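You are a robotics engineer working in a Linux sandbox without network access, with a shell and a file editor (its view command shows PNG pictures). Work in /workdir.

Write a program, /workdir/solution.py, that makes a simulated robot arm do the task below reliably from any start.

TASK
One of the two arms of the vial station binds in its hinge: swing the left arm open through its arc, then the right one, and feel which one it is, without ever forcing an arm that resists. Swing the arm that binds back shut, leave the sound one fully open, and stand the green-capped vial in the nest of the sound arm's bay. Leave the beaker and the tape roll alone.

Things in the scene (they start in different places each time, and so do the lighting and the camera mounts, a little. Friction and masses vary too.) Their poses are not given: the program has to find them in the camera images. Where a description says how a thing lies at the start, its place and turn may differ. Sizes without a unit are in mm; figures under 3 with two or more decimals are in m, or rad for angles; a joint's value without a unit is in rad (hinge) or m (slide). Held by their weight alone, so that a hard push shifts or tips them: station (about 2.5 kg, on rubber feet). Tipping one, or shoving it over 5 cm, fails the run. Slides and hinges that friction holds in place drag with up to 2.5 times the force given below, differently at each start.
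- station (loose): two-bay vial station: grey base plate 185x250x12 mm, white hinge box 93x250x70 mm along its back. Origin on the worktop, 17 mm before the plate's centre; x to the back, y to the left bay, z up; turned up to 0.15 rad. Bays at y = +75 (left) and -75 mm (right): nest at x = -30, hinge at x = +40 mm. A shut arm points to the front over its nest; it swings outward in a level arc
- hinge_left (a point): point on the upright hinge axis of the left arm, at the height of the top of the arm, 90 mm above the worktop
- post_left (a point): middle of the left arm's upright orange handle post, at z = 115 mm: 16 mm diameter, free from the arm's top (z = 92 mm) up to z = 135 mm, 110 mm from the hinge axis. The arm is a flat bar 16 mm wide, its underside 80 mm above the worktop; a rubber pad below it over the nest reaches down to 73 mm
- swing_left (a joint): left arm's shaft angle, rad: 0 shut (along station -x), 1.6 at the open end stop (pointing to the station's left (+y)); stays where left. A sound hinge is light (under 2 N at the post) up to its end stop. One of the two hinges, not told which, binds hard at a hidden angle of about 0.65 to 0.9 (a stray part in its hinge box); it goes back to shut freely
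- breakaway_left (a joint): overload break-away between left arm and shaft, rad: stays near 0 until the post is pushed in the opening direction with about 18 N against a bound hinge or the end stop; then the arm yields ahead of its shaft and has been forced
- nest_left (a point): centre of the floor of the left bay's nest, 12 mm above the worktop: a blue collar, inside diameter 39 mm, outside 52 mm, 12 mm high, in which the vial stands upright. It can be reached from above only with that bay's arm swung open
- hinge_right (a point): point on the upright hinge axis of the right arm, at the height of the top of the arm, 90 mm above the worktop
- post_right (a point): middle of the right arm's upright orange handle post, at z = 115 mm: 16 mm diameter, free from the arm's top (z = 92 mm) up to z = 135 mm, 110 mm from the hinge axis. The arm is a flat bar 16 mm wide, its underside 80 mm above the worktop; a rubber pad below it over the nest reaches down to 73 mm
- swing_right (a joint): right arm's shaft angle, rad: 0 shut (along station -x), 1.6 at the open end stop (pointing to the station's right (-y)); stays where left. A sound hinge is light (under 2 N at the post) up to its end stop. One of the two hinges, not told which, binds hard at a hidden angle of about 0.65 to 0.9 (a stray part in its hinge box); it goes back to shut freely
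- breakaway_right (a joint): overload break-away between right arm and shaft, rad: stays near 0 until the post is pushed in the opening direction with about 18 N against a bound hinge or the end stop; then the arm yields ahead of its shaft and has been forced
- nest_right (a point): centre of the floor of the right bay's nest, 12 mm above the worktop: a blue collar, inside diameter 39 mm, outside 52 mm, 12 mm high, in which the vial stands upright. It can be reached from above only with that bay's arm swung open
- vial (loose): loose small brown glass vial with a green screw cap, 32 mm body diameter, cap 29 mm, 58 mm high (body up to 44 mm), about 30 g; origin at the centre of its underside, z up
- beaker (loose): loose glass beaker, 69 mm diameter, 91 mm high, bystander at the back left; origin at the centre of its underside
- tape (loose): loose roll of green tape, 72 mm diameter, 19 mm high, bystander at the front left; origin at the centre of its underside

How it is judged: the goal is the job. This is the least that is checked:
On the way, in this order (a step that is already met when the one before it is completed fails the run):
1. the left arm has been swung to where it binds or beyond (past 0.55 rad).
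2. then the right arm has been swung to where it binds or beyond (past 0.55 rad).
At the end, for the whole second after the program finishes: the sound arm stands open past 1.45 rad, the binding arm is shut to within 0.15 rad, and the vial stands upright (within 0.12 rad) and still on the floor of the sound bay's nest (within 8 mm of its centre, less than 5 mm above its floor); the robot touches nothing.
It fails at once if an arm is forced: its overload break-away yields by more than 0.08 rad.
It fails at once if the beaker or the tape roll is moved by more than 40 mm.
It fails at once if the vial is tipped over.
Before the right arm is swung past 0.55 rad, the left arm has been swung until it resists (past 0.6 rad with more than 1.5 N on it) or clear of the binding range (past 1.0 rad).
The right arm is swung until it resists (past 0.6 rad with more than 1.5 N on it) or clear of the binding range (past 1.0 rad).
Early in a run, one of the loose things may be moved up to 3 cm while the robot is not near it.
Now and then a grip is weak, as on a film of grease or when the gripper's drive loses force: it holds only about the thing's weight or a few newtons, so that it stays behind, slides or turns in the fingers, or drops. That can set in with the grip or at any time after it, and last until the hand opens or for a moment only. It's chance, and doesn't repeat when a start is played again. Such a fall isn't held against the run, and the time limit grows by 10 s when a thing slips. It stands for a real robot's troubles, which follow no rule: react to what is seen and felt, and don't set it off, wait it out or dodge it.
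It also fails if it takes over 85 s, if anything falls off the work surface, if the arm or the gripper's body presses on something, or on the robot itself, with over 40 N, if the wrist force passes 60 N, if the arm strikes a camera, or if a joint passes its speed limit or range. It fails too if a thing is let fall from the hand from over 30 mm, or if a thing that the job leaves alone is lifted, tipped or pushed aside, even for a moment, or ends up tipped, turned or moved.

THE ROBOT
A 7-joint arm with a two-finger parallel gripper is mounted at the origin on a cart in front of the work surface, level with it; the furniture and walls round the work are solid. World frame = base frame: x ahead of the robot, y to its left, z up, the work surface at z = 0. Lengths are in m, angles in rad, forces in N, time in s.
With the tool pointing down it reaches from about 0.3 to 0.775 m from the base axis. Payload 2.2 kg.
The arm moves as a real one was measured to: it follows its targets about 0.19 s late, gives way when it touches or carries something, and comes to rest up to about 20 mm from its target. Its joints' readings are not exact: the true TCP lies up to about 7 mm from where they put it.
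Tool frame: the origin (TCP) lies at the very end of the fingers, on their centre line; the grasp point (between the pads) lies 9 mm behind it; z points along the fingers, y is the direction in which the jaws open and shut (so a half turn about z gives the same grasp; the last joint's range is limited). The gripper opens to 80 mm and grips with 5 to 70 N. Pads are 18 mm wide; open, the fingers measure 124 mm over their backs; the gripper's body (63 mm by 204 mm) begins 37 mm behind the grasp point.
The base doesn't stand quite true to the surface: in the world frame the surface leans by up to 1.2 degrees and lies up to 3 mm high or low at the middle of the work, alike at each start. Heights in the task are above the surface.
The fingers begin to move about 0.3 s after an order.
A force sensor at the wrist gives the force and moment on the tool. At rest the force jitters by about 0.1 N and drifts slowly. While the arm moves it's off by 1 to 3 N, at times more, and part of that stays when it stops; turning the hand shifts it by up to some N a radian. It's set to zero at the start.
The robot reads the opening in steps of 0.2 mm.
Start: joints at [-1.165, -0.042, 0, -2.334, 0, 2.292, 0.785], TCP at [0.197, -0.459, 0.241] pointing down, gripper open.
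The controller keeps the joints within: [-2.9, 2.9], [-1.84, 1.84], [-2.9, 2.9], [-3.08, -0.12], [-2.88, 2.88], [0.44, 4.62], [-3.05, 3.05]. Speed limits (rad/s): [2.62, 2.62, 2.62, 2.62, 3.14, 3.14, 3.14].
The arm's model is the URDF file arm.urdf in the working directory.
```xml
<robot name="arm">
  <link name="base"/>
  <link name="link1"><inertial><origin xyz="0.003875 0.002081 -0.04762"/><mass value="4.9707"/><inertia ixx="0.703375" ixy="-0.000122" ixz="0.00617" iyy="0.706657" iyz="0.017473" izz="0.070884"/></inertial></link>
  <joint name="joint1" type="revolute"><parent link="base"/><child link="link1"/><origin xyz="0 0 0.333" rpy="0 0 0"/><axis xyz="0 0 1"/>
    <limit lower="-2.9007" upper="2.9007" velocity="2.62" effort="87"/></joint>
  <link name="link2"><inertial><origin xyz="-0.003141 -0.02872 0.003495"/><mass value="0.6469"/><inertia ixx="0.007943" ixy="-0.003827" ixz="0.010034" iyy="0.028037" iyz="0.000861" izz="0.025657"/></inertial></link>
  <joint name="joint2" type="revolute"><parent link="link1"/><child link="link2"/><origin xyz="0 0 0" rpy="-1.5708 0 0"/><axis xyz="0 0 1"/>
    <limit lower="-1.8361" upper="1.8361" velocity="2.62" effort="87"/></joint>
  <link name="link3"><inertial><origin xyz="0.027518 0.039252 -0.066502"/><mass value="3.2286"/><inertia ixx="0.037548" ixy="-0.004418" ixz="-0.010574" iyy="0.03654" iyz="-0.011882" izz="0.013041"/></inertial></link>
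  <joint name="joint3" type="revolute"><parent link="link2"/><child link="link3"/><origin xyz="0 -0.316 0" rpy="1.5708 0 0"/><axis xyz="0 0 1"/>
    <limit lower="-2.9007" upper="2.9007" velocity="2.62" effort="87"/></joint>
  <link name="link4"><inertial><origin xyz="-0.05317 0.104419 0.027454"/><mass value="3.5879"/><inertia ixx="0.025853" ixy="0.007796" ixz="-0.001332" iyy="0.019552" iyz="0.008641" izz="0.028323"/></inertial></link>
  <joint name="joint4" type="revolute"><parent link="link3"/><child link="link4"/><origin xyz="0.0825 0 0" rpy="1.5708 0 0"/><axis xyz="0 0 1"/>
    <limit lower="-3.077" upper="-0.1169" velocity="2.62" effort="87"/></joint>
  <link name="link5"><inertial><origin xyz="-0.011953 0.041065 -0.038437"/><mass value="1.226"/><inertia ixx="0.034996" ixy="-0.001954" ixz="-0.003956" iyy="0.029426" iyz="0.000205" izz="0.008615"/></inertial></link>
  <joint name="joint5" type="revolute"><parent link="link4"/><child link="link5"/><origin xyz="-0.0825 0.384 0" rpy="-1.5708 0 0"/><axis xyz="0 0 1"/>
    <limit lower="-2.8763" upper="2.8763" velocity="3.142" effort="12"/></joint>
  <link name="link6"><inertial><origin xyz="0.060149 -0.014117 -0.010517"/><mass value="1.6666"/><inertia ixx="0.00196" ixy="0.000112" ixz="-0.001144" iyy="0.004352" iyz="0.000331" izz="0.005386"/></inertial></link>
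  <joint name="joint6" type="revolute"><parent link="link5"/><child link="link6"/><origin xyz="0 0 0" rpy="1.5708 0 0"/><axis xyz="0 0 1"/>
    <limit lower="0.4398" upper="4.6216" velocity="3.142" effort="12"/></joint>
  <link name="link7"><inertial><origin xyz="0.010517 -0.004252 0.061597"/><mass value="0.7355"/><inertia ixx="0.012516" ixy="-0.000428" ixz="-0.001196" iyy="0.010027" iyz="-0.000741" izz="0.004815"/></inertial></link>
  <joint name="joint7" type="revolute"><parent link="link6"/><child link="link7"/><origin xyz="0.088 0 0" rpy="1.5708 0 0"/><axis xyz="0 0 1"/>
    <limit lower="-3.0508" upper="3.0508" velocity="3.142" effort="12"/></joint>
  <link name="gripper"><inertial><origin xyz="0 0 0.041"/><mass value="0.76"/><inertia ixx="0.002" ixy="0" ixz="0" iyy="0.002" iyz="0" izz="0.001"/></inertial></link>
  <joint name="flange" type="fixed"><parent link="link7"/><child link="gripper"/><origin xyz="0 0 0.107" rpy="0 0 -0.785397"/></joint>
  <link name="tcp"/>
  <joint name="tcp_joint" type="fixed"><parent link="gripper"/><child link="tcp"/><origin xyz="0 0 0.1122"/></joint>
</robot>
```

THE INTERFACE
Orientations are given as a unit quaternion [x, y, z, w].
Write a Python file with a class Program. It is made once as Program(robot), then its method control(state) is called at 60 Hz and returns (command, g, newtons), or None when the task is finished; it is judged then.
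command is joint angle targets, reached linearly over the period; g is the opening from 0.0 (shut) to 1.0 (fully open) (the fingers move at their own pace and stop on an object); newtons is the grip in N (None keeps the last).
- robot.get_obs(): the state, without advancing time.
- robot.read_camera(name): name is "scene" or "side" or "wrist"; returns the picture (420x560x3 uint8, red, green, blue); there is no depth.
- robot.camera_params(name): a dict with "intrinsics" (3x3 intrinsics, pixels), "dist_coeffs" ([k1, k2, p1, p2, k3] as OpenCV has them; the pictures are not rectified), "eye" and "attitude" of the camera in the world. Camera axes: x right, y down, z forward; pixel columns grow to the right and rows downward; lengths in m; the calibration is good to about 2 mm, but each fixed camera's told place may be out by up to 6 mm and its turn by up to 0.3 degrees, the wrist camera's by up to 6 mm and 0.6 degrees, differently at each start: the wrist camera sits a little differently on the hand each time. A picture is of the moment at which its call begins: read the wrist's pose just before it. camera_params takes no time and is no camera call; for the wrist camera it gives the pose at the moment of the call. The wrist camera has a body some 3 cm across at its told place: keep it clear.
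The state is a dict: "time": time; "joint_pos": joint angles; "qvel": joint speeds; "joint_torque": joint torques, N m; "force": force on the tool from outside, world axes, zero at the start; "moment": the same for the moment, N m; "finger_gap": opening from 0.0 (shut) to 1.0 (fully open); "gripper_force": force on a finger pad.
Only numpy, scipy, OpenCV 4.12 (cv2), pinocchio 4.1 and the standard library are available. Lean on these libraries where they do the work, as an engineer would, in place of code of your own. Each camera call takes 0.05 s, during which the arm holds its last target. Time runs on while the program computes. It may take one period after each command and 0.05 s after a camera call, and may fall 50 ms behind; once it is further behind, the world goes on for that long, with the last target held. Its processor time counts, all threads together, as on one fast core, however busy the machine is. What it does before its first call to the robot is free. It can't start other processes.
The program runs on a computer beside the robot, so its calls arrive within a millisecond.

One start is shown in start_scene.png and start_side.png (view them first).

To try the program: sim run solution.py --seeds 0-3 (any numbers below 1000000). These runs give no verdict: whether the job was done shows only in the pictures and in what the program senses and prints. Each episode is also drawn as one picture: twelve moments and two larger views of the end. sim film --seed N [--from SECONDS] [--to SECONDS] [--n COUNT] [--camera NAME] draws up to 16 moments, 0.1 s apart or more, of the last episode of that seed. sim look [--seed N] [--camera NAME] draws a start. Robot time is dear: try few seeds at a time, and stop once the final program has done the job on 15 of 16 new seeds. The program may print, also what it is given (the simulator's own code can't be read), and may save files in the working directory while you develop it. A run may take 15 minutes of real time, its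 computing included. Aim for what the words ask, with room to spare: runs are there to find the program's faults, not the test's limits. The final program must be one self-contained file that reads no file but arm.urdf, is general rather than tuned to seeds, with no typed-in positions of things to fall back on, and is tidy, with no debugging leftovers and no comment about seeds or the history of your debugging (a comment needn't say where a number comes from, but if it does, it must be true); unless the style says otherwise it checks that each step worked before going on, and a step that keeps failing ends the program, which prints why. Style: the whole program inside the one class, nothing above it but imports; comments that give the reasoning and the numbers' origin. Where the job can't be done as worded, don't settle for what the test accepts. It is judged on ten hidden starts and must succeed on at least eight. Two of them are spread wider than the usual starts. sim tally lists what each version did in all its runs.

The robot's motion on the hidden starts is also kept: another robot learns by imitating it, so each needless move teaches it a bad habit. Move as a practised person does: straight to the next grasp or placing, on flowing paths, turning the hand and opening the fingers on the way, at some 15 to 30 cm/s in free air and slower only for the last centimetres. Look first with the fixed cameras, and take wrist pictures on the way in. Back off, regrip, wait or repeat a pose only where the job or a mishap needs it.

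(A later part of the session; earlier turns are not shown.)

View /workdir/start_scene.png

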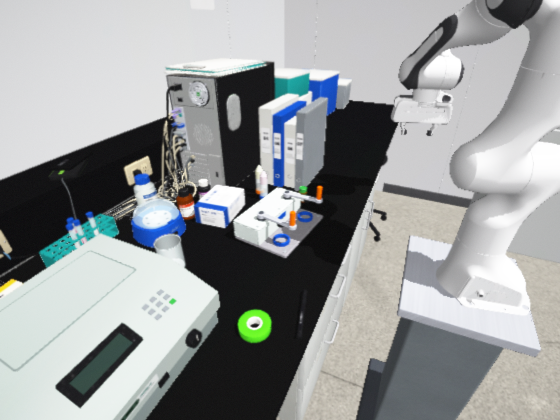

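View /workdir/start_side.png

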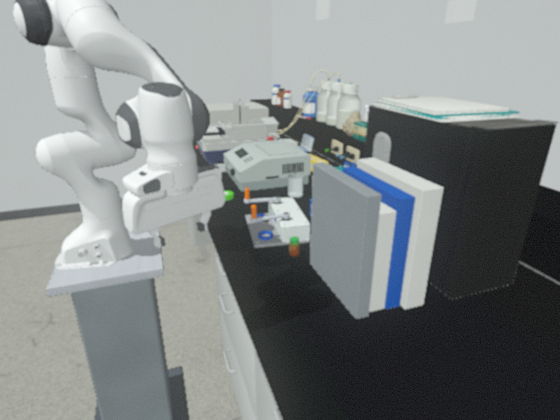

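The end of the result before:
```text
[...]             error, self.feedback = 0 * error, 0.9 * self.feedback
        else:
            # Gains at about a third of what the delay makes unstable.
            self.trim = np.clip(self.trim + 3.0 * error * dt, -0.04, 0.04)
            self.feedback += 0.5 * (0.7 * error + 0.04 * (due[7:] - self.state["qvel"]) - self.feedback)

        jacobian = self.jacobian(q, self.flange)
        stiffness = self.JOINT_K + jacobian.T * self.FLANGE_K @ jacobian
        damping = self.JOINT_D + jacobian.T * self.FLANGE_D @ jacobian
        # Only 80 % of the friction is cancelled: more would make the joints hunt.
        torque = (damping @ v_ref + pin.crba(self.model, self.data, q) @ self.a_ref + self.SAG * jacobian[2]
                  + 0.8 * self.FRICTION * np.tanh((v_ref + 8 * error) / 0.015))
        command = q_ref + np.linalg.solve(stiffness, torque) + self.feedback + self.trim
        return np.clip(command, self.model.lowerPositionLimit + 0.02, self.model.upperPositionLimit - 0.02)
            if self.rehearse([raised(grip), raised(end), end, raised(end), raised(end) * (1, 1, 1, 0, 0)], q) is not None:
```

```bash
cd /workdir && sed -n 1,300p solution.py
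```

```bash
cd /workdir && sed -n 300,680p solution.py
```

```bash
cd /workdir && sed -n 680,1100p solution.py
```

```text
from collections import deque
from itertools import permutations, product
from types import SimpleNamespace

import cv2
import numpy as np
import pinocchio as pin
from scipy.ndimage import map_coordinates
from scipy.optimize import least_squares, minimize
from scipy.spatial.transform import Rotation


class Program:
    """Feel out both arms of the vial station, then stand the vial in the sound bay.

    The job is one generator that yields once per control period. It steers a smooth
    reference pose (grasp point x, y, z, hand yaw, hand lean), which servo() turns into
    joint targets. Lengths are in m, angles in rad, forces in N.
    """

    class Failed(Exception):
        """A step that cannot be completed; ends the program."""

    class Unseen(Failed):
        """The hand has arrived over a thing that its camera does not show."""

    # Sizes from the task description. A side is +1 (left bay) or -1 (right bay).
    LEFT, RIGHT = 1, -1
    NAME = {1: "left", -1: "right"}
    BAY_Y, HINGE_X, NEST_X = 0.075, 0.040, -0.030
    ARM, OPEN = 0.110, 1.6
    POST_R, POST_FOOT, POST_MID, POST_TOP = 0.008, 0.092, 0.115, 0.135
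    NEST_R, NEST_FLOOR, NEST_RIM = 0.026, 0.012, 0.024
    VIAL_R, CAP_R, CAP_FOOT, CAP_MID, CAP_TOP = 0.016, 0.0145, 0.045, 0.0515, 0.058
    STROKE, PAD_BACK = 0.080, 0.009

    # The 18 mm pads span the top of a post, which keeps the hand's body above the
    # bench's instruments, and the top of the vial's body, just below the cap.
    POST_HOLD, VIAL_HOLD = 0.122, 0.037
    # 11 mm of room on each side of the vial, and a grip far above its 0.3 N of weight.
    VIAL_OPENING, VIAL_GRIP = 0.054, 30.0
    # Height of the grasp point between jobs: the fingertips pass 4 cm over the posts.
    TRAVEL = 0.185
    # Fixed furniture that the hand must keep clear of: the row of binders, as (x, y,
    # half x, half y, yaw, height), measured in pictures and enlarged by about 5 mm.
    BINDERS = (0.661, -0.426, 0.10, 0.14, 0.0, 0.33)

    # OpenCV HSV ranges, wide in brightness because the arm casts hard shadows.
    COLOURS = {"orange": ((4, 130, 60), (26, 255, 255)),
               "blue": ((100, 110, 35), (124, 255, 255)),
               "green": ((56, 70, 35), (71, 255, 255))}
    # Straight edges of one open finger's black pad in the tool frame (mm), fitted to
    # wrist pictures: the tip, the two seams with the grey finger, and the heel.
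    PAD_EDGES = (((8.5, 42, -4.3), (8.5, 48.8, -4.3)), ((8.5, 48.8, -4.3), (8.9, 48.5, -18.9)),
                 ((8.9, 47.7, -18.9), (-8.9, 47.7, -18.9)), ((-8.9, 47.7, -18.9), (-8.9, 42, -18.9)))

    # The arm acts as joint springs plus a spring at the flange, with dry friction.
    # These values fit the tracking errors of free-air moves.
    JOINT_K, JOINT_D = np.diag([40., 30, 50, 25, 35, 25, 10]), np.diag([4., 6, 5, 5, 3, 2, 1])
    FLANGE_K, FLANGE_D = np.repeat([400., 15], 3), np.repeat([37., 2], 3)
    FRICTION = np.array([0.77, 1.0, 0.7, 0.87, 0.3, 0.73, 0.45])
    SAG = 2.0        # unsupported weight at the hand
    DELAY = 0.085    # lag that is left once the feed-forward has cancelled the damping

    SPEED = 0.27     # cruising speed in free air
    # Rates of yaw and lean on the way; leaning asks more of the joints.
    TURN_RATES = (1.3, 0.45)
    TRIES = 4

    def __init__(self, robot):
        self.robot = robot
        self.model = pin.buildModelFromUrdf("arm.urdf")
        self.data = self.model.createData()
        self.tcp, self.flange = self.model.getFrameId("tcp"), self.model.getFrameId("gripper")
        self.circle = np.array([(np.cos(a), np.sin(a), 0) for a in np.arange(32) * np.pi / 16])
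        self.normals = np.array([(np.cos(a), np.sin(a)) for a in np.arange(64) * np.pi / 32]).T

        self.state = robot.get_obs()
        hand = self.hand()
        self.origin = np.r_[hand[:3, 3], np.arctan2(hand[1, 0], hand[0, 0]), 0]
        self.strokes = []
        self.q_ref = self.state["joint_pos"].copy()
        self.v_ref, self.a_ref, self.trim, self.feedback = np.zeros((4, 7))
        self.history = deque([np.r_[self.now - 1 / 60, self.q_ref, self.v_ref]], maxlen=12)
        self.yielding = False
        self.vial = self.held = None
        self.slid = self.post_lean = 0.0
        self.opening, self.grip = self.STROKE, None
        self.script = self.job()

    def control(self, state):
        self.state = state
        try:
            next(self.script)
        except StopIteration:
            return None
        except self.Failed as reason:
            print(f"Stopped: {reason}")
            return None
        return self.servo(), self.opening / self.STROKE, self.grip

    # ------------------------------------------------------------------ the job

    def job(self):
        self.calibrate_wrist_camera()
        views = [self.look("scene"), self.look("side")]
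        self.find_station(views)
        self.find_vial(views)
        yield
        binds = {}
        for side in (self.LEFT, self.RIGHT):
            binds[side] = yield from self.try_arm(side)
        if binds[self.LEFT] == binds[self.RIGHT]:
            raise self.Failed("both arms felt alike, so the sound bay is not known")
        sound = self.RIGHT if binds[self.LEFT] else self.LEFT
        # Standing a fallen vial up takes up to two rounds of its own.
        for _ in range(self.TRIES + 2):
            try:
                if self.held is None:
                    yield from self.pick_vial()
            except self.Unseen as reason:
                print(f"Searching again: {reason}.")
                self.vial = None
            if self.held is not None and (yield from self.place_vial(sound)):
                print(f"Done: the vial stands in the {self.NAME[sound]} nest.")
                return
        raise self.Failed("the vial could not be stood in its nest")

    def try_arm(self, side):
        """Swing one arm open; shut it again if it binds. Returns whether it binds."""
        name, binds = self.NAME[side], False
        self.choose_post_lean(side)
        for _ in range(self.TRIES):
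            # 50 mm of opening leaves 17 mm on each side of the post.
            self.opening = 0.050
            yield from self.reach(lambda: self.post_pose(side, self.angle(side)),
                                  lambda: self.see_station(self.look("wrist"), side),
                                  f"the {name} post", [self.TRAVEL])
            # A light grip: the pads twist on the post, and that drag is felt as well.
            if (yield from self.close_on(2 * self.POST_R, 6.0)):
                if not binds:
                    stop = yield from self.swing(side, +1)
                    binds = stop is not None and self.may_bind(stop)
                if binds:
                    yield from self.swing(side, -1)
            self.opening = 0.050
            yield
            if side == self.RIGHT:
                # The fingers take 0.3 s to start: time to see whether the vial has been moved.
                self.find_vial(self.fixed_views())
            yield from self.let_go(0.050, self.TRAVEL)
            seen = self.see_station(self.look("wrist"), side)
            angle = self.angle(side)
            if seen and (angle < 0.08 if binds else angle > self.OPEN - 0.08):
                print(f"The {name} arm {'binds' if binds else 'is sound'}; left at {angle:.2f} rad.")
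                return binds
            print(f"The {name} arm stands at {angle:.2f} rad; taking hold again.")
        raise self.Failed(f"the {name} arm could not be swung")

    def swing(self, side, way):
        """Swing the held arm open (+1) or shut (-1) until it resists.

        Returns the angle at which it did, or None if the post was lost or the arc ran out.
        """
        # Brisk where the arc is free; 4 cm/s where it may bind and 3 cm/s into a stop.
        # Against the arm's 500 N/m that builds force at only about 20 N/s.
        pace = (((0.35, 0.58, 0.98, 1.15, 1.32, 1.55), (1.0, 0.38, 0.38, 1.0, 1.0, 0.27)) if way > 0
                else ((0.06, 0.35), (0.27, 1.2)))
        wanted, rate, before = self.held_angle(side)[0], 0.0, self.now
        samples, stop = deque(maxlen=36), None
        while -0.2 < wanted < self.OPEN + 0.2 and abs(self.gap - 2 * self.POST_R) < 0.006:
            yield
            dt, before = self.now - before, self.now
            rate = min(rate + 3.0 * dt, np.interp(wanted, *pace))
            step = way * rate * dt
            self.origin += self.post_pose(side, wanted + step) - self.post_pose(side, wanted)
            wanted += step

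            angle, tangent = self.held_angle(side)
            samples.append((way * angle, way * wanted, way * (self.unloaded - self.state["force"]) @ tangent))
            if self.resists(np.array(samples), self.may_bind(angle) or angle > 1.45 if way > 0 else angle < 0.15):
                stop = angle
                break
            # Past an end of the arc it can only be the station that is moving.
            if angle > self.OPEN + 0.025 if way > 0 else angle < -0.035:
                break
        # Take most of the load off at once; the rest keeps the arm from springing back.
        angle = self.held_angle(side)[0]
        self.shift(0.6 * (self.post_pose(side, angle) - self.post_pose(side, wanted)), 0.35)
        self.note_swing(side, angle)
        return stop

    @staticmethod
    def may_bind(angle):
        """The stated 0.65 to 0.9 rad, with room for the angle's error."""
        return 0.55 < angle < 1.05

    @staticmethod
    def resists(samples, expected):
        """Whether the latest (angle, wanted angle, push) samples show the arm resisting.

        The sensor is a few N off in motion, so the push is compared with the drag just
        before. A full stall can't be waited for: 5.5 N on an open arm was seen to turn
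        the whole station. So a 2 N rise counts if the hand is held back at the same time.
        """
        push = samples[-5:, 2].mean()
        if expected and len(samples) >= 8:
            moved, ordered, _ = samples[-1] - samples[-8]
            # Just after the start there is no history; a sound hinge drags with under 2 N.
            rise = push - (np.median(samples[:-8, 2]) if len(samples) > 24 else 2.0)
            if rise > 4.0 or (rise > 2.0 and moved < 0.6 * ordered):
                return True
        # Half the break-away's 18 N ends the push wherever it is met.
        return push > 9.0

    def pick_vial(self):
        """Go to the vial and grip it; if it has fallen over, stand it up first."""
        if self.vial is None:
            # Let a fallen vial come to rest first.
            yield from self.wait(self.remaining + 0.5)
            self.search_vial()
        if self.lying():
            yield from self.recover_vial()
            return
        self.opening = self.VIAL_OPENING
        hold = np.array([0, 0, self.VIAL_HOLD])
        # Leaning draws the hand's body back from things that stand close to the vial.
        turn = self.roomiest(self.vial.x + hold, leans=(0.0, 0.25, -0.25, 0.45, -0.45, 0.7))
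        yield from self.reach(lambda: np.r_[self.vial.x + hold, turn],
                              lambda: self.see_vial(self.look("wrist")), "the vial", [self.TRAVEL])
        yield from self.grip_vial()

    def grip_vial(self):
        """Shut the fingers on the vial; sets `held`, its frame in the hand's, if it is there."""
        if (yield from self.close_on(2 * self.VIAL_R, self.VIAL_GRIP)):
            self.held = np.linalg.solve(self.hand(), self.vial_frame(self.vial.x))
            # The jaws have centred it. A close look corrects the rest, and is the
            # baseline for any later sliding.
            self.held[1, 3] = 0
            self.see_held(self.look("wrist"), spread=0.002)
            self.vial.x = self.foot()
            self.slid = 0.0
        else:
            print("The fingers missed the vial.")
            yield from self.let_go(self.VIAL_OPENING, self.TRAVEL)
            self.vial = None

    def place_vial(self, side):
        """Carry the vial to a nest and stand it there. Returns whether it stands there."""
        for _ in self.carry(side):
            yield
            if self.dropped():
                print("The vial has dropped.")
                self.halt()
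                break
            weak = self.state["gripper_force"] < 0.3 * self.VIAL_GRIP or self.slid > 0.004
            # Over the station there is nowhere nearer to put it than the nest itself.
            if weak and self.over_bench():
                print("The grip has gone weak; setting the vial down to take hold again.")
                self.halt()
                floor = self.vial.x[2]
                yield from self.lower(floor, 0.15, beyond=0.001)
                if self.dropped():
                    break
                self.vial, self.held = self.estimate(np.r_[self.foot()[:2], floor], [0.003] * 3), None
                yield from self.open_to(self.VIAL_OPENING)
                self.shift(np.r_[self.vial.x + (0, 0, self.VIAL_HOLD) - self.goal[:3], 0, 0], 0.5)
                yield from self.grip_vial()
                return False

        foot, self.held = self.foot(), None
        at_nest = np.linalg.norm((foot - self.nest(side))[:2]) < 0.02
        self.vial = self.estimate(self.nest(side) if at_nest else np.r_[foot[:2], self.vial.x[2]], [0.007] * 3)
        yield from self.let_go(self.VIAL_OPENING, max(self.goal[2], 0.12) if at_nest else self.TRAVEL)
        yield from self.wait(self.remaining)
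        if not self.see_vial(self.look("wrist")):
            self.vial = None
            return False
        # On the collar's rim it would stand 12 mm too high; askew, its cap would be off centre.
        off = self.vial.x - self.nest(side)
        return np.hypot(*off[:2]) < 0.007 and abs(off[2]) < 0.008

    def recover_vial(self):
        """One move toward standing a fallen vial up: tip it upright, or first lay it handier."""
        print("The vial lies on its side; picking it up.")
        self.opening = self.VIAL_OPENING
        yield from self.wait(self.remaining)
        offset, lean, end, upright = self.plan_recovery()
        yield from self.reach(lambda: self.lying_pose(self.vial.x, offset, lean),
                              lambda: self.see_vial(self.look("wrist")), "the vial", [self.TRAVEL])
        if (yield from self.close_on(2 * self.VIAL_R, self.VIAL_GRIP)):
            self.held = np.linalg.solve(self.hand(), self.vial_frame(self.vial.x))
            self.held[1, 3] = 0
            yield from self.reach(lambda: end + (0, 0, 0.02, 0, 0), lambda: True, "the bench", [self.TRAVEL])
            yield from self.lower(self.vial.x[2] - upright * self.VIAL_R, 0.035)
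        if self.held is None or self.dropped():
            self.vial = None
        elif upright:
            self.vial = self.estimate(self.foot(), [0.005] * 3)
        else:
```

```text
        else:
            axis = (self.hand() @ self.held)[:3, 2]
            self.vial = self.estimate(np.r_[self.foot() + self.CAP_MID * axis, np.arctan2(axis[1], axis[0])],
                                      [0.005, 0.005, 0.003, 0.1])
        self.held = None
        yield from self.let_go(self.VIAL_OPENING, self.TRAVEL)

    def lying_pose(self, x, offset, lean):
        """Hand pose across a lying vial's middle, 3 mm high to keep the tips off the bench."""
        middle = (self.vial_frame(x) @ (0, 0, self.CAP_TOP / 2, 1))[:3]
        return np.r_[middle + (0, 0, 0.003), x[3] + offset, lean]

    def plan_recovery(self):
        """Returns the grip's yaw offset and lean, the pose to end in, and whether that is upright.

        Where there is no room to tip the vial up, a nearly upright hand first lays it on
        the free bench with its cap pointing ahead and to the left, which suits the joints.
        """
        if plan := self.plan_tipping(self.vial.x):
            return *plan, True
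        lies = (np.r_[spot, self.vial.x[2], heading] for heading in (0.9, 0.5) for spot in self.free_spots())
        handy = next((x for x in lies if self.plan_tipping(x, tilts=(0.7,))), None)
        if handy is not None:
            for lean, offset in product((0.0, 0.3, -0.3), (0, np.pi, -np.pi)):
                grip = self.lying_pose(self.vial.x, offset, lean)
                ends = [self.lying_pose(handy, offset + turn, lean) for turn in (0, 2 * np.pi, -2 * np.pi)]
                if (end := self.workable(grip, ends)) is not None:
                    return offset, lean, end, False
        raise self.Failed("the fallen vial lies where the hand cannot take it")

    def plan_tipping(self, x, tilts=(0.7, 0.55)):
        """Start tilted toward the cap and tip a quarter turn about the jaws; None if that can't be."""
        for tilt, offset in product(tilts, (0, np.pi, -np.pi)):
            way = 1 if offset else -1
            grip = self.lying_pose(x, offset, way * tilt)
            ends = [np.r_[spot, x[2] - self.VIAL_R + self.CAP_TOP / 2, yaw, way * (tilt - np.pi / 2)]
                    for spot in self.free_spots() for yaw in np.arange(-1.6, 1.7, 0.4)]
            if (end := self.workable(grip, ends)) is not None:
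                return offset, grip[4], end
        return None

    def free_spots(self):
        """Places on the bench to the station's right, at least 9 cm from the front edge."""
        turn, place = self.station_frame()
        spots = [(place + turn @ (x, y, 0))[:2] for x in (-0.12, -0.08, -0.04) for y in (-0.26, -0.33)]
        return [spot for spot in spots if spot[0] > 0.39]

    def workable(self, grip, ends):
        """The nearest end pose to which the arm can lift a thing from this grip, or None."""
        raised, boxes = self.raised, self.obstacles(ground=True)
        if self.clearance([grip], boxes)[0] < 0.003:
            return None
        q = self.rehearse([self.goal, raised(grip), grip, raised(grip)], self.q_ref)
        if q is None:
            return None
        ends = np.array(ends)[self.clearance(ends, boxes) > 0.003]
        for end in sorted(ends, key=lambda end: np.linalg.norm((end - grip)[:4] * (10, 10, 0, 1)))[:12]:
            if self.rehearse([raised(grip), raised(end), end, raised(end), raised(end) * (1, 1, 1, 0, 0)], q) is not None:
                return end
        return None

    def dropped(self):
        """Whether the fingers have shut to less than even the cap's width."""
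        return self.gap < 2 * self.CAP_R - 0.004

    def carry(self, side):
        """Bring the held vial down on the floor of a nest."""
        turn = self.roomiest(self.nest(side) + (0, 0, self.VIAL_HOLD), leans=(self.goal[4],))
        depth = self.NEST_RIM - self.NEST_FLOOR

        def target():
            # The vial's foot 8 mm above the collar.
            hang = self.orientation(*turn) @ self.held[:3, 3]
            return np.r_[self.nest(side) - hang + (0, 0, depth + 0.008), turn]

        def see():
            view = self.look("wrist")
            self.see_held(view)
            # From farther off a collar shows only at the picture's rim, and blurred.
            return np.linalg.norm((self.foot() - self.nest(side))[:2]) < 0.15 and self.see_station(view)

        for _ in range(self.TRIES):
            # As low as the way allows, so that a dropped vial falls least.
            yield from self.reach(target, see, "the nest", np.arange(0.08, 0.21, 0.02))
            yield from self.lower(self.nest(side)[2], 0.035)
            self.see_held(self.look("wrist"))
            if self.foot()[2] - self.nest(side)[2] < depth - 0.005:
                return
            print("The vial met the collar's rim; aiming again.")
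        raise self.Failed("the vial does not go into the nest")

    def lower(self, floor, speed, beyond=0.006):
        """Lower the held vial until a floor takes its weight, touching down at 2 cm/s."""
        rate, before, heights, forces = 0.0, self.now, deque(maxlen=7), deque(maxlen=30)
        # With a weak grip nothing is felt, so stop a little beyond the floor in any case.
        while (height := self.foot()[2] - floor) > -beyond and not self.dropped():
            yield
            dt, before = self.now - before, self.now
            rate = min(rate + 5 * speed * dt, np.interp(height, (0.005, 0.02, 0.06), (0.02, 0.035, speed)))
            self.origin[2] -= rate * dt
            # Steer until the foot is at the collar; from there the collar may guide it.
            self.yielding = height < self.NEST_RIM - self.NEST_FLOOR + 0.002
            heights.append(height)
            forces.append(self.state["force"][2])
            stalled = len(heights) == heights.maxlen and heights[0] - heights[-1] < 0.0008
            pressed = np.mean(list(forces)[-6:]) - np.percentile(forces, 30) > 1.5
            # 15 mm of the arm's give is about 8 N, whatever the sensor says.
            if stalled and (pressed or self.hand()[2, 3] - self.reference()[2] > 0.015):
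                break
        self.shift((0, 0, 0.5 * (self.hand()[2, 3] - self.goal[2]), 0, 0), 0.3)

    def over_bench(self):
        """Whether the held vial could be put straight down, clear of the station's plate."""
        turn, place = self.station_frame()
        x, y, _ = (self.foot() - place) @ turn
        # 4 cm outside the plate, which allows for the way it takes to halt.
        beside = x < -0.115 or abs(y) > 0.165
        down = self.reference() - (0, 0, self.foot()[2] - self.vial.x[2], 0, 0)
        return beside and self.clearance([down])[0] > 0.005

    def foot(self):
        """Where the underside of the held vial is."""
        return (self.hand() @ self.held)[:3, 3]

    # ------------------------------------------------------------ hand movements

    def reach(self, target, see, what, heights):
        """Travel at one of the heights to above target(), then come down, re-aiming on the way.

        see() takes a picture, updates target() and says whether the thing was in it.
        Returns 0.25 s before the hand arrives, so that the next action joins on.
        """
        def over():
            return np.r_[target()[:2], height, target()[3:]]

        self.yielding = False
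        height, strokes = self.route(target(), heights)
        aimed, planned = over(), self.now
        if height > self.goal[2] + 0.001:
            yield from self.rise(height)
        self.strokes += [(start + self.now - planned, seconds, way) for start, seconds, way in strokes]
        arrival = self.now + strokes[0][1]
        descending, sightings, next_look = False, 0, 0.0
        while not descending or self.remaining > 0.25:
            yield
            watching = self.held is not None or self.now > arrival - 1.2
            if watching and self.now > next_look and (not descending or self.remaining > 0.45):
                sightings += see()
                next_look = self.now + 0.2
                fresh = target() if descending else over()
                self.shift(fresh - aimed, 0.4 + 12 * np.linalg.norm((fresh - aimed)[:3]))
                aimed = fresh
            # Once the thing has been seen, the descent starts as the travel slows down.
            if not descending and sightings and self.now > arrival - 0.55:
                descending, fresh = True, target()
                self.shift(fresh - aimed, 0.9 + 3.5 * abs(fresh[2] - aimed[2]))
                aimed = fresh
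            if not descending and self.now > arrival + 1.5:
                raise self.Unseen(f"the wrist camera does not see {what}")

    def close_on(self, width, newtons):
        """Shut the fingers. Returns whether they stopped on something of this width."""
        self.opening, self.grip = 0.0, newtons
        deadline, gaps = self.now + 1.8, deque(maxlen=4)
        while self.now < deadline:
            yield
            gaps.append(self.gap)
            # The last reading before the pads touch is the force sensor's zero.
            self.yielding = self.gap < width + 0.008
            if not self.yielding:
                self.unloaded = self.state["force"].copy()
            elif len(gaps) == gaps.maxlen and np.ptp(gaps) < 0.0003:
                break
        return abs(self.gap - width) < 0.004

    def open_to(self, opening):
        """Open the fingers; returns as soon as they are off the thing."""
        start, self.opening, deadline = self.gap, opening, self.now + 1.2
        while self.gap < min(start + 0.006, opening - 0.002) and self.now < deadline:
            yield
        self.yielding = False

    def let_go(self, opening, height):
        yield from self.open_to(opening)
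        yield from self.rise(height)

    def rise(self, height):
        """Start upward to a height; returns when a level move may begin to blend in."""
        way = height - self.goal[2]
        self.shift((0, 0, way, 0, 0), 0.7 + 3.5 * abs(way))
        yield from self.wait(self.remaining - 0.65)

    def halt(self):
        """Replace all strokes by the second half of one that brakes within 0.3 s."""
        pose = self.reference()
        way = 0.3 * (self.reference(at=self.now + 0.01) - pose) / 0.01
        self.origin, self.strokes = pose - way / 2, [(self.now - 0.3, 0.6, way)]

    def wait(self, seconds):
        until = self.now + seconds
        while self.now < until:
            yield

    # ---------------------------------------------------------- station geometry

    def station_frame(self, x=None):
        x = self.station.x if x is None else x
        return pin.exp3(x[3:6]), x[:3]

    def angle(self, side):
        return self.station.x[6 if side == self.LEFT else 7]

    def note_swing(self, side, angle):
        """Take an arm's angle from the hand, loosely, for the camera to confirm."""
        i = 6 if side == self.LEFT else 7
        self.station.x[i] = angle
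        self.station.cov[i, :] = self.station.cov[:, i] = 0
        self.station.cov[i, i] = 0.1 ** 2
        # The push may also have nudged the loose station.
        self.station.cov += np.diag(np.square([0.002, 0.002, 0, 0, 0, 0.015, 0, 0]))

    def post_at(self, side, angle, z=0.0):
        """A point on a post's axis, in the station's frame."""
        return np.array([self.HINGE_X - self.ARM * np.cos(angle),
                         side * (self.BAY_Y + self.ARM * np.sin(angle)), z])

    def nest(self, side):
        turn, place = self.station_frame()
        return place + turn @ (self.NEST_X, side * self.BAY_Y, self.NEST_FLOOR)

    def on_bench(self, view, pixel, height):
        """The point that a pixel shows at a height above the bench, whose lean the station gives."""
        turn, place = self.station_frame()
        rough = self.at_height(view, pixel, place[2] + height)
        return self.at_height(view, pixel, place[2] + height - (rough - place)[:2] @ turn[:2, 2])

    def post_pose(self, side, angle):
        """Hand pose on a post: the jaws close along the arc, so a pad pushes, not friction."""
        turn, place = self.station_frame()
        # On the right the hand turns 0.35 rad ahead of the arm, which draws its leading
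        # end 3 cm in from the binders. On the left the last joint's range ends the turn.
        lead, limit = (0.0, 1.35) if side == self.LEFT else (0.35, np.pi / 2)
        # Once the turn ends the pads twist on the post, which feels like drag. So the
        # station's own yaw must not bring that end forward into the binding range.
        swung = angle + lead + min(-side * self.station.x[5], 0)
        yaw = side * 0.05 * np.logaddexp(-swung / 0.05, -limit / 0.05)    # a rounded min()
        return np.r_[place + turn @ self.post_at(side, angle, self.POST_HOLD), yaw, self.post_lean]

    def choose_post_lean(self, side):
        """Upright, unless the hand must lean toward the hinge to pass the binders by 15 mm."""
        for self.post_lean in (0.0, -0.2, -0.4):
            arc = [self.post_pose(side, angle) for angle in np.linspace(0, self.OPEN, 12)]
            if self.clearance(arc, [self.BINDERS]).min() > 0.015:
                break

    def held_angle(self, side):
        """The angle of the arm whose post is in the hand, and its opening direction."""
        turn, place = self.station_frame()
        x, y, _ = (self.hand()[:3, 3] - place) @ turn
        angle = np.arctan2(side * y - self.BAY_Y, self.HINGE_X - x)
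        return angle, turn @ (np.sin(angle), side * np.cos(angle), 0)

    # ----------------------------------------------------------------- clearance

    def obstacles(self, ground=False):
        """Upright boxes (x, y, half x, half y, yaw, height) that the hand must avoid."""
        turn, place = self.station_frame()
        boxes = [(0.0635, 0, 0.0465, 0.125, 0, 0.070)]    # the hinge box
        if ground:    # the plate, up to its collars' rims, and the bench
            boxes += [(0.017, 0, 0.0925, 0.125, 0, self.NEST_RIM), (0, 0, 1, 1, 0, 0)]
        for side in (self.LEFT, self.RIGHT):
            post, hinge = self.post_at(side, self.angle(side))[:2], (self.HINGE_X, side * self.BAY_Y)
            boxes += [(*post, 0.009, 0.009, 0, self.POST_TOP),
                      (*(post + hinge) / 2, 0.070, 0.013, -side * self.angle(side), 0.095)]
        boxes = np.array(boxes)
        boxes[:, :2] = place[:2] + boxes[:, :2] @ turn[:2, :2].T
        boxes[:, 4:] += self.station.x[5], place[2]
        return np.vstack([boxes, self.BINDERS])

    def clearance(self, poses, boxes=None):
        """Least distance from the hand to the obstacles, for each pose."""
        # Spheres (x, y, z, radius) about the grasp point: the underside of the gripper's
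        # body, the wrist, the camera, the fingers and, if carried, the vial.
        balls = [(x, y, -0.047, 0.010) for x in (-0.022, 0, 0.022) for y in np.linspace(-0.093, 0.093, 13)]
        balls += [(0, y, -0.080, 0.030) for y in (-0.075, 0.075)]
        balls += [(0, 0, z, 0.050) for z in (-0.13, -0.18, -0.23)]
        balls += [(*self.mount[:3, 3], 0.018)]
        carrying = self.held is not None
        finger = (self.VIAL_R if carrying else self.opening / 2) + 0.011
        balls += [(0, y, z, 0.012) for y in (-finger, finger) for z in (0, -0.02)]
        balls = np.array(balls)
        points = np.array([balls[:, :3] @ self.orientation(*pose[3:]).T + pose[:3] for pose in poses])
        radii = balls[:, 3]
        if carrying:
            foot = np.array(poses)[:, None, :3] - (0, 0, self.VIAL_HOLD - 0.012)
            points, radii = np.concatenate([points, foot], 1), np.r_[radii, self.VIAL_R]
        least = np.full(len(poses), np.inf)
        for x, y, half_x, half_y, yaw, top in self.obstacles() if boxes is None else boxes:
            local = (points - (x, y, 0)) @ pin.rpy.rotate("z", yaw)
            beyond = np.dstack([abs(local[..., :2]) - (half_x, half_y), local[..., 2] - top])
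            distance = np.linalg.norm(np.maximum(beyond, 0), axis=2) + np.minimum(beyond.max(2), 0)
            least = np.minimum(least, (distance - radii).min(1))
        return least

    def raised(self, pose):
        return np.r_[pose[:2], self.TRAVEL, pose[3:]]

    def rehearse(self, poses, q):
        """The joint angles after going through poses from q, or None if the arm can't."""
        step, wrist = 0.08, self.model.getJointId("joint6")
        for start, end in zip(poses, poses[1:]):
            seconds = max(np.linalg.norm((end - start)[:3]) / self.SPEED, *abs(end - start)[3:] / self.TURN_RATES)
            for pose in np.linspace(start, end, int(seconds / step) + 2):
                q, before = self.solve(pose, q), q
                miss = self.hand(q)[:3] - np.c_[self.orientation(*pose[3:]), pose[:3]]
                x, y, z = self.data.oMi[wrist].translation
                # The wrist, some 6 cm in radius, must clear the robot's base and the bench.
                if (abs(miss).max() > 0.02 or np.hypot(x, y) < 0.21 or z < 0.08
                        or np.any(abs(q - before) > 0.7 * self.model.velocityLimit * step)):
                    return None
        return q

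    def roomiest(self, point, leans):
        """Yaw and lean for the hand at a point: up to 30 mm of room, with least turning."""
        # Half a turn round is second choice; it puts the camera on the side away from the binders.
        turns = np.array(list(product(np.arange(-1.5, 3.2, 0.15), leans)))
        room = self.clearance([np.r_[point, turn] for turn in turns])
        # At a nest the hand lies along the hinge box, either way round; sharing the turn
        # out among the legs keeps it slow. A big lean is a last resort: it strains the wrist.
        askew = (turns[:, 0] - self.station.x[5] + np.pi / 2) % np.pi - np.pi / 2
        effort = 0.5 * (turns[:, 0] - self.goal[3]) ** 2 + 0.5 * askew ** 2 + 25 * turns[:, 1] ** 2
        effort += turns[:, 0] > np.pi / 2
        cost = effort + 500 * np.maximum(0.015 - room, 0) + 60 * np.maximum(0.030 - room, 0)
        for best in [i for i in np.argsort(cost) if room[i] > 0][:20]:
            pose = np.r_[point, turns[best]]
            # A leaning hand may meet a singular pose, one turned far the last joint's limit.
            approach = [self.reference(), self.goal, self.raised(pose), pose]
            if (pose[4] == 0 and pose[3] < 2.5) or self.rehearse(approach, self.q_ref) is not None:
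                return turns[best]
        raise self.Failed("there is no room for the hand round the vial")

    def route(self, end, heights):
        """The plainest way to above a pose with 2 cm of room; returns its height and strokes.

        As low and as straight as possible; otherwise bowed toward the robot, round the
        binders or a post, and with the hand's turn held back until it is past them.
        """
        best = None
        options = product(heights, (0, 0.03, 0.06, 0.09, 0.12, 0.16), (0, 0.3))
        for height, bow, hold_back in sorted(options, key=lambda option: np.dot(option, (1, 0.6, 0.05))):
            start = np.r_[self.goal[:2], max(self.goal[2], height), self.goal[3:]]
            way = np.r_[end[:2], height, end[3:]] - start
            turning = 0.6 + max(abs(way[3:]) / self.TURN_RATES)
            seconds = max(0.6 + (np.linalg.norm(way[:3]) + bow) / self.SPEED, turning / (1 - hold_back))
            back = np.array([-bow, 0, 0, 0, 0])
            strokes = [(self.now, seconds, way * (1, 1, 1, 0, 0)),
                       (self.now + hold_back * seconds, (1 - hold_back) * seconds, way * (0, 0, 0, 1, 1)),
                       (self.now, 0.6 * seconds, back), (self.now + 0.4 * seconds, 0.6 * seconds, -back)]
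            path = np.array([start + self.travelled(strokes, self.now + t) for t in np.linspace(0, seconds, 20)])
            # The reach ends 0.3 m from the base, and so does the bench: bow no nearer than 0.35.
            if bow and path[:, 0].min() < min(0.35, start[0], end[0]) - 0.005:
                continue
            room = self.clearance(path)
            # The two ends are given, so the way need not be roomier than they are.
            spare = room.min() - min(0.02, room[0] - 0.002, room[-1] - 0.002)
            if best is None or spare > best[0]:
                best = spare, height, strokes
            if spare >= 0:
                break
        if best[0] < -0.015:
            raise self.Failed("there is no clear way for the hand")
        return best[1:]

    # -------------------------------------------------------------------- vision

    def look(self, name):
        """Take a picture; returns it with the camera's pose at that moment."""
        self.state = self.robot.get_obs()
        told = self.robot.camera_params(name)
        pose = self.hand() @ self.mount if name == "wrist" else self.told_pose(told)
        image = self.robot.read_camera(name)
```

```text
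        image = self.robot.read_camera(name)
        self.state = self.robot.get_obs()
        return SimpleNamespace(pose=pose, matrix=told["intrinsics"], lens=told["dist_coeffs"],
                               image=image, hsv=cv2.cvtColor(image, cv2.COLOR_RGB2HSV), blobs={})

    @staticmethod
    def told_pose(told):
        return pin.XYZQUATToSE3(np.r_[told["eye"], told["attitude"]]).homogeneous

    @staticmethod
    def project(view, points):
        # Written out for speed inside the fits. These lenses have only a k1 term.
        local = (points - view.pose[:3, 3]) @ view.pose[:3, :3]
        flat = local[..., :2] / np.maximum(local[..., 2:], 1e-3)
        flat = flat * (1 + view.lens[0] * np.minimum((flat ** 2).sum(-1, keepdims=True), 3))
        return flat * np.diag(view.matrix)[:2] + view.matrix[:2, 2]

    @staticmethod
    def at_height(view, pixel, z):
        """The point at height z that a pixel shows."""
        flat = cv2.undistortPoints(np.reshape(pixel, (1, 1, 2)).astype(float), view.matrix, view.lens)
        ray, eye = view.pose[:3, :3] @ np.r_[flat.ravel(), 1], view.pose[:3, 3]
        return eye + ray * (z - eye[2]) / ray[2]

    def blobs(self, view, colour):
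        """The patches of a colour: outline, area in pixels and centre of each."""
        if colour not in view.blobs:
            chroma = cv2.multiply(view.hsv[..., 1], view.hsv[..., 2], scale=1 / 255)
            chroma &= cv2.inRange(view.hsv, *self.COLOURS[colour])
            # A lit patch spreads a glow of about 12 % of its chroma over the black bench,
            # while its shaded side keeps 30 %. A blurred edge lies at half height.
            wide, close = np.ones((81, 81), np.uint8), np.ones((5, 5), np.uint8)
            least = np.maximum(cv2.dilate(chroma, wide) // 5, cv2.dilate(chroma, close) // 2)
            mask = cv2.morphologyEx(np.uint8(chroma > np.maximum(least, 18)), cv2.MORPH_CLOSE, close)
            outlines, _ = cv2.findContours(mask, cv2.RETR_EXTERNAL, cv2.CHAIN_APPROX_NONE)
            view.blobs[colour] = [
                SimpleNamespace(outline=c[:, 0].astype(np.float32), centre=c[:, 0].mean(0),
                                area=cv2.contourArea(c) + len(c) / 2)
                for c in outlines if cv2.contourArea(c) >= 6]
        return view.blobs[colour]

    def cylinder(self, foot, radius, low, high):
        """The two rim circles of an upright cylinder."""
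        return np.vstack([foot + radius * self.circle + (0, 0, z) for z in (low, high)])

    def station_parts(self, x):
        """Left post, right post, left collar, right collar, as (colour, rim points)."""
        turn, place = self.station_frame(x)
        sides = (self.LEFT, self.RIGHT)
        parts = [("orange", self.cylinder(self.post_at(side, angle), self.POST_R, self.POST_FOOT, self.POST_TOP))
                 for side, angle in zip(sides, x[6:])]
        parts += [("blue", self.cylinder((self.NEST_X, side * self.BAY_Y, 0), self.NEST_R,
                                         self.NEST_FLOOR, self.NEST_RIM)) for side in sides]
        return [(colour, place + points @ turn.T) for colour, points in parts]

    def lying(self):
        return len(self.vial.x) == 4

    def vial_frame(self, x):
        """Standing, x is the vial's foot; lying, it is its cap's centre and the heading to it."""
        if len(x) == 3:
            return pin.SE3(np.eye(3), x).homogeneous
        turn = pin.rpy.rpyToMatrix(0, np.pi / 2, x[3])
        return pin.SE3(turn, x[:3] - self.CAP_MID * turn[:, 2]).homogeneous

    def vial_parts(self, x):
        """Only the cap is fitted: the body is see-through and half covered by a label."""
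        frame = self.vial_frame(x)
        cap = self.cylinder(np.zeros(3), self.CAP_R, self.CAP_FOOT, self.CAP_TOP)
        return [("green", frame[:3, 3] + cap @ frame[:3, :3].T)]

    def outside(self, view, points, pixels):
        """How far each pixel lies outside the outline of a convex part (negative inside)."""
        return (pixels @ self.normals - (self.project(view, points) @ self.normals).max(0)).max(1)

    def scale(self, view, points):
        """Pixels per metre at a part."""
        return view.matrix[0, 0] / max((points.mean(0) - view.pose[:3, 3]) @ view.pose[:3, 2], 0.02)

    def corners(self, view, colour, points, margin):
        """Convex-hull corners of the patches where a part is expected, or None.

        Even when something hides a piece of the part, these lie on its true outline.
        """
        scale = self.scale(view, points)
        pixels = self.project(view, points)
        low, high = pixels.min(0) - margin * scale, pixels.max(0) + margin * scale
        found = [blob for blob in self.blobs(view, colour)
                 if np.all((low < blob.centre) & (blob.centre < high))
                 and np.mean(self.outside(view, points, blob.outline[::3]) < margin * scale) > 0.7]
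        if not found:
            return None
        # An arm can cut a collar in two. Posts and the cap are one patch each.
        found = found if colour == "blue" else [max(found, key=lambda blob: blob.area)]
        hull = cv2.convexHull(np.vstack([blob.outline for blob in found]))[:, 0]
        if cv2.contourArea(hull) < 0.25 * cv2.contourArea(cv2.convexHull(pixels.astype(np.float32))):
            return None
        hull = hull[np.all((hull > 0) & (hull < np.array(view.image.shape[1::-1]) - 1), axis=1)]
        return hull if len(hull) >= 5 else None

    @staticmethod
    def estimate(x, spread):
        return SimpleNamespace(x=np.array(x, float), cov=np.diag(np.square(spread)), eye=None)

    def refine(self, thing, parts, views, margin):
        """Fit a thing's outline to pictures, weighed against what is known of it so far.

        Returns the indices of the parts that were seen and agree with the fit.
        """
        seen = [(view, i, hull) for view in views for i, part in enumerate(parts(thing.x))
                if (hull := self.corners(view, *part, margin)) is not None]
        if not seen:
            return set()
        root = np.linalg.cholesky(thing.cov)

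        def misses(step):
            model = parts(thing.x + root @ step)
            # The centre of an outline pixel lies a little inside the true edge.
            return [self.outside(view, model[i][1], hull) + 0.3 for view, i, hull in seen]

        def residuals(step):
            # Soft L1 on the pixels only, so that stray corners pull little.
            miss = np.concatenate(misses(step))
            return np.r_[miss / (1 + miss ** 2) ** 0.25, step]

        fit = least_squares(residuals, np.zeros(len(thing.x)), ftol=1e-2, max_nfev=12, method="lm")
        good = {i for (_, i, _), miss in zip(seen, misses(fit.x)) if np.median(abs(miss)) < 1.5}
        if good:
            thing.x, thing.cov = thing.x + root @ fit.x, root @ np.linalg.inv(fit.jac.T @ fit.jac) @ root.T
        return good

    def follow(self, thing, parts, view, markers):
        """Update a thing from one wrist picture. `markers` are its solid-coloured parts."""
        # The joint readings err differently from place to place, so older pictures
        # count for less the farther the camera has gone since.
        eye = view.pose[:3, 3]
        gone = 0 if thing.eye is None else np.linalg.norm(eye - thing.eye)
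        thing.eye = eye
        thing.cov[:3, :3] += np.diag(0.0003 + np.array([0.02, 0.02, 0.01]) * gone) ** 2
        # The thing may have been moved by 3 cm: if its markers show elsewhere, try there first.
        shifts = [self.displacement(view, *parts(thing.x)[i], 0.05) for i in markers]
        shifts = [shift for shift in shifts if shift is not None]
        if shifts and min(np.linalg.norm(shifts, axis=1)) > 0.008:
            moved = SimpleNamespace(x=thing.x.copy(), cov=thing.cov.copy())
            moved.x[:2] += np.mean(shifts, axis=0)
            moved.cov[:2, :2] += np.eye(2) * 0.01 ** 2
            good = self.refine(moved, parts, [view], 0.010)
            if len(good) >= len(markers):
                thing.x, thing.cov = moved.x, moved.cov
                return good
        return self.refine(thing, parts, [view], 0.010)

    def displacement(self, view, colour, points, within):
        """Level offset from a part in full view to the nearest patch of its size, or None."""
        hull = cv2.convexHull(self.project(view, points).astype(np.float32))[:, 0]
        if np.any((hull < 0) | (hull > view.image.shape[1::-1])):
            return None
        z, area = points[:, 2].mean(), cv2.contourArea(hull)
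        expected = self.at_height(view, (hull.min(0) + hull.max(0)) / 2, z)
        shifts = [(self.at_height(view, (blob.outline.min(0) + blob.outline.max(0)) / 2, z) - expected)[:2]
                  for blob in self.blobs(view, colour) if 0.65 < blob.area / area < 1.5]
        return min((s for s in shifts if np.linalg.norm(s) < within), key=np.linalg.norm, default=None)

    def see_station(self, view, side=None):
        """Returns whether the picture showed a side's post or, with no side, a collar."""
        self.station.cov[3:, 3:] += np.eye(5) * 0.002 ** 2
        good = self.follow(self.station, self.station_parts, view, markers=(0, 1))
        return bool(good & {self.LEFT: {0}, self.RIGHT: {1}, None: {2, 3}}[side])

    def see_vial(self, view):
        return bool(self.follow(self.vial, self.vial_parts, view, markers=(0,)))

    def see_held(self, view, spread=0.01):
        """Update where the vial sits in the hand, then blank it out of the picture."""
        frame = view.pose @ np.linalg.solve(self.mount, self.held)
        turn, foot = frame[:3, :3], frame[:3, 3]
        cap = self.vial_parts(np.zeros(3))[0][1]
        # It is free mainly to slide along its own axis.
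        shift = self.estimate(np.zeros(3), [0.001, 0.001, spread])
        seen = self.refine(shift, lambda x: [("green", foot + (cap + x) @ turn.T)], [view], 0.015)
        self.held[:3, 3] += self.held[:3, :3] @ shift.x
        self.slid -= shift.x[2]
        # Its brown glass would pass for a post.
        body = foot + self.cylinder(shift.x, self.VIAL_R + 0.002, -0.003, self.CAP_TOP) @ turn.T
        cv2.fillConvexPoly(view.hsv, cv2.convexHull(self.project(view, body).astype(np.int32)), (0, 0, 0))

    def find_station(self, views):
        """Find the station in the fixed cameras: two posts 150 mm apart over two collars."""
        best, votes = None, 3
        for view in views:
            posts = [self.at_height(view, blob.centre, self.POST_MID) for blob in self.blobs(view, "orange")]
            for left, right in permutations([p for p in posts if 0.25 < np.hypot(*p[:2]) < 0.85], 2):
                dx, dy, _ = left - right
                yaw = np.arctan2(-dx, dy)
                if abs(np.hypot(dx, dy) - 2 * self.BAY_Y) > 0.045 or abs(yaw) > 0.6:
                    continue
                place = (left + right)[:2] / 2 + (self.ARM - self.HINGE_X) * np.array([np.cos(yaw), np.sin(yaw)])
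                x = np.r_[place, 0, 0, 0, yaw, 0.05, 0.05]
                count = sum(self.corners(v, *part, 0.015) is not None for v in views for part in self.station_parts(x))
                if count > votes:
                    best, votes = x, count
        if best is None:
            raise self.Failed("the fixed cameras do not show the station")
        self.station = self.estimate(best, [0.02, 0.02, 0.003, 0.005, 0.005, 0.1, 0.06, 0.06])
        self.refine(self.station, self.station_parts, views, 0.015)
        # What the cameras' and the joints' stated errors and the bench's lean leave open.
        self.station = self.estimate(self.station.x, [0.01, 0.01, 0.006, 0.015, 0.015, 0.05, 0.06, 0.06])

    def fixed_views(self):
        """Pictures from the fixed cameras, brought in line with the arm's own frame.

        The two can disagree by 2 cm. The station, known from the wrist, shows by how much.
        """
        views, parts = [self.look("scene"), self.look("side")], self.station_parts(self.station.x)
        for view in views:
            error = self.estimate([0, 0], [0.015, 0.015])
            self.refine(error, lambda x: [(colour, points + (*x, 0)) for colour, points in parts], [view], 0.025)
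            view.pose[:2, 3] -= error.x
        return views

    def find_vial(self, views, agreeing=1):
        """Look for the standing vial by a green patch of its cap's size; else keep what is known."""
        best, most = None, agreeing - 1
        for view in views:
            for blob in self.blobs(view, "green"):
                x = self.on_bench(view, blob.centre, self.CAP_MID) - (0, 0, self.CAP_MID)
                if not 0.25 < np.hypot(*x[:2]) < 0.8:
                    continue
                shifts = [self.displacement(v, *self.vial_parts(x)[0], 0.035) for v in views]
                shifts = [shift for shift in shifts if shift is not None]
                if len(shifts) > most:
                    best, most = x + np.r_[np.mean(shifts, axis=0), 0], len(shifts)
        if best is not None:
            self.vial = self.estimate(best, [0.012, 0.012, 0.005])

    def find_lying_vial(self, view):
        """Look for a cap at bench level, with the brown body to one side of it."""
        brown, most = cv2.inRange(view.hsv, *self.COLOURS["orange"]), 0.2
        body = np.vstack([self.cylinder(np.zeros(3), 0.6 * self.VIAL_R, z, z + 0.005)[::4]
                          for z in np.arange(0, 0.04, 0.01)])
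        for blob in self.blobs(view, "green"):
            cap = self.on_bench(view, blob.centre, self.VIAL_R)
            if not 0.25 < np.hypot(*cap[:2]) < 0.8:
                continue
            guesses = np.array([np.r_[cap, heading] for heading in np.arange(-np.pi, np.pi, np.pi / 18)])
            pixels = np.array([self.project(view, frame[:3, 3] + body @ frame[:3, :3].T)
                               for frame in map(self.vial_frame, guesses)])
            shares = map_coordinates(brown, pixels.T[::-1], order=0).mean(0) / 255
            guess = guesses[np.argmax(shares)]
            # Seen through the body, only a crescent of the cap is green.
            size = blob.area / (2 * self.CAP_R * self.scale(view, cap[None])) ** 2
            if shares.max() > most and 0.2 < size < 1.4:
                self.vial, most = self.estimate(guess, [0.01, 0.01, 0.003, 0.2]), shares.max()

    def search_vial(self):
        """Find a lost vial. It stands if both fixed cameras agree on that; else try lying first."""
        views = self.fixed_views()
        self.find_vial(views, agreeing=2)
        for view in [self.look("wrist")] + views:
            if self.vial is None:
                self.find_lying_vial(view)
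        if self.vial is None:
            self.find_vial(views)
        if self.vial is None:
            raise self.Failed("no camera shows the vial")

    def calibrate_wrist_camera(self):
        """Find where the wrist camera really sits, from the open fingers' black pads.

        Its told place is up to 6 mm out, but the vial has only 3.5 mm of play in a nest.
        """
        self.mount = np.linalg.solve(self.hand(), self.told_pose(self.robot.camera_params("wrist")))
        view = self.look("wrist")
        view.pose = self.mount
        points, normals = [], []
        for mirror in (1, -1):
            edges = np.array(self.PAD_EDGES) * (1, mirror, 1) / 1000 + (0, 0, self.PAD_BACK)
            ends = self.project(view, edges)
            for (a, b), (u, v) in zip(edges, ends):
                normal = np.array([v[1] - u[1], u[0] - v[0]]) / np.linalg.norm(v - u)
                points += [a + t * (b - a) for t in np.linspace(0.15, 0.85, 6)]
                normals += [normal * np.sign(normal @ (u - ends.mean((0, 1))))] * 6
        points, normals = np.array(points), np.array(normals)
        grey = cv2.cvtColor(view.image, cv2.COLOR_RGB2GRAY)
        grey = cv2.GaussianBlur(np.log(grey + np.float32(10)), (0, 0), 1.2)

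        def contrast(shift):
            pixels = self.project(view, points - shift[..., None, :] / 1000)
            outer, inner = (map_coordinates(grey, np.moveaxis(pixels + s * normals, -1, 0)[::-1], order=1)
                            for s in (1.5, -1.5))
            return (outer - inner).mean(-1)

        grid = np.array(list(product(np.arange(-9, 9.1, 1.5), np.arange(-8, 8.1), np.arange(-9, 9.1, 1.5))))
        coarse = grid[np.argmax(contrast(grid))]
        shift = minimize(lambda s: -contrast(s), coarse, method="Nelder-Mead",
                         options={"initial_simplex": coarse + np.eye(4, 3), "xatol": 0.05}).x
        # Well-lit pads give about 0.7. Without them the told place has to do.
        if contrast(shift) > 0.25:
            self.mount[:3, 3] += shift / 1000

    # ------------------------------------------------------- reference and servo

    @property
    def now(self):
        return self.state["time"]

    @property
    def gap(self):
        return self.state["finger_gap"] * self.STROKE

    @property
    def goal(self):
        """Where the reference will be when all strokes have run out."""
        return self.origin + sum(way for _, _, way in self.strokes)

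    @property
    def remaining(self):
        return max((start + seconds - self.now for start, seconds, _ in self.strokes), default=0.0)

    def shift(self, way, seconds):
        """Add a stroke to the reference. Strokes overlap, so paths flow round corners."""
        self.strokes.append((self.now, seconds, np.array(way, float)))

    def reference(self, at=None):
        return self.origin + self.travelled(self.strokes, self.now if at is None else at)

    @staticmethod
    def travelled(strokes, time):
        """Each stroke cruises between two cosine speed ramps of at most 0.6 s."""
        def run(t, ramp):
            t = max(t, 0)
            return t - ramp / 2 if t > ramp else (t - ramp / np.pi * np.sin(np.pi * t / ramp)) / 2

        total = np.zeros(5)
        for start, seconds, way in strokes:
            ramp, t = min(seconds / 2, 0.6), time - start
            total += way * (run(t, ramp) - run(t - seconds + ramp, ramp)) / (seconds - ramp)
        return total

    @staticmethod
    def orientation(yaw, lean):
        """Fingers down; a positive lean tips the hand's body away from the camera's side."""
        return pin.rpy.rpyToMatrix(np.pi, -lean, yaw)

    def hand(self, q=None):
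        """Pose of the grasp point, by the joint readings unless q is given."""
        pin.framesForwardKinematics(self.model, self.data, self.state["joint_pos"] if q is None else q)
        pose = self.data.oMf[self.tcp].homogeneous
        pose[:3, 3] -= self.PAD_BACK * pose[:3, 2]
        return pose

    def jacobian(self, q, frame):
        return pin.computeFrameJacobian(self.model, self.data, q, frame, pin.LOCAL_WORLD_ALIGNED)

    def solve(self, pose, q):
        """Joint angles for a pose, from nearby ones."""
        turn = self.orientation(*pose[3:])
        # Joints 3 and 5 are made reluctant, and drift back to zero: they are only needed
        # to tip a leaning hand sideways. The damping caps joint speeds near singular poses.
        mobility = np.array([1, 1, 0.15, 1, 0.15, 1, 1])
        q = q - 0.01 * q * (mobility < 1)
        for _ in range(3):
            hand = self.hand(q)
            error = np.r_[pose[:3] - hand[:3, 3], pin.log3(turn @ hand[:3, :3].T)]
            jacobian = self.jacobian(q, self.tcp) * mobility
            q = q + mobility * (jacobian.T @ np.linalg.solve(jacobian @ jacobian.T + 1e-3 * np.eye(6), error))
        return np.clip(q, self.model.lowerPositionLimit + 0.06, self.model.upperPositionLimit - 0.06)

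    def servo(self):
        """Joint targets that make the soft, late arm follow the reference."""
        self.origin += sum(way for start, seconds, way in self.strokes if start + seconds <= self.now)
        self.strokes = [(start, seconds, way) for start, seconds, way in self.strokes if start + seconds > self.now]
        dt = max(self.now - self.history[-1][0], 1 / 60)
        v_ref = (self.solve(self.reference(), self.q_ref) - self.q_ref) / dt
        v_ref /= max(1, *abs(v_ref) / (0.75 * self.model.velocityLimit))
        q_ref = self.q_ref + v_ref * dt
        self.a_ref += 0.4 * (np.clip((v_ref - self.v_ref) / dt, -4, 4) - self.a_ref)
        self.q_ref, self.v_ref = q_ref, v_ref
        self.history.append(np.r_[self.now, q_ref, v_ref])

        times, *columns = np.array(self.history).T
        due = np.array([np.interp(self.now - self.DELAY, times, column) for column in columns])
        q = self.state["joint_pos"]
        error = due[:7] - q
        if self.yielding:
            # In contact the errors are the thing's doing: leave the arm as soft as it is.
            error, self.feedback = 0 * error, 0.9 * self.feedback
        else:
            # Gains at about a third of what the delay makes unstable.
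            self.trim = np.clip(self.trim + 3.0 * error * dt, -0.04, 0.04)
            self.feedback += 0.5 * (0.7 * error + 0.04 * (due[7:] - self.state["qvel"]) - self.feedback)

        jacobian = self.jacobian(q, self.flange)
        stiffness = self.JOINT_K + jacobian.T * self.FLANGE_K @ jacobian
        damping = self.JOINT_D + jacobian.T * self.FLANGE_D @ jacobian
        # Only 80 % of the friction is cancelled: more would make the joints hunt.
        torque = (damping @ v_ref + pin.crba(self.model, self.data, q) @ self.a_ref + self.SAG * jacobian[2]
                  + 0.8 * self.FRICTION * np.tanh((v_ref + 8 * error) / 0.015))
        command = q_ref + np.linalg.solve(stiffness, torque) + self.feedback + self.trim
        return np.clip(command, self.model.lowerPositionLimit + 0.02, self.model.upperPositionLimit - 0.02)
```

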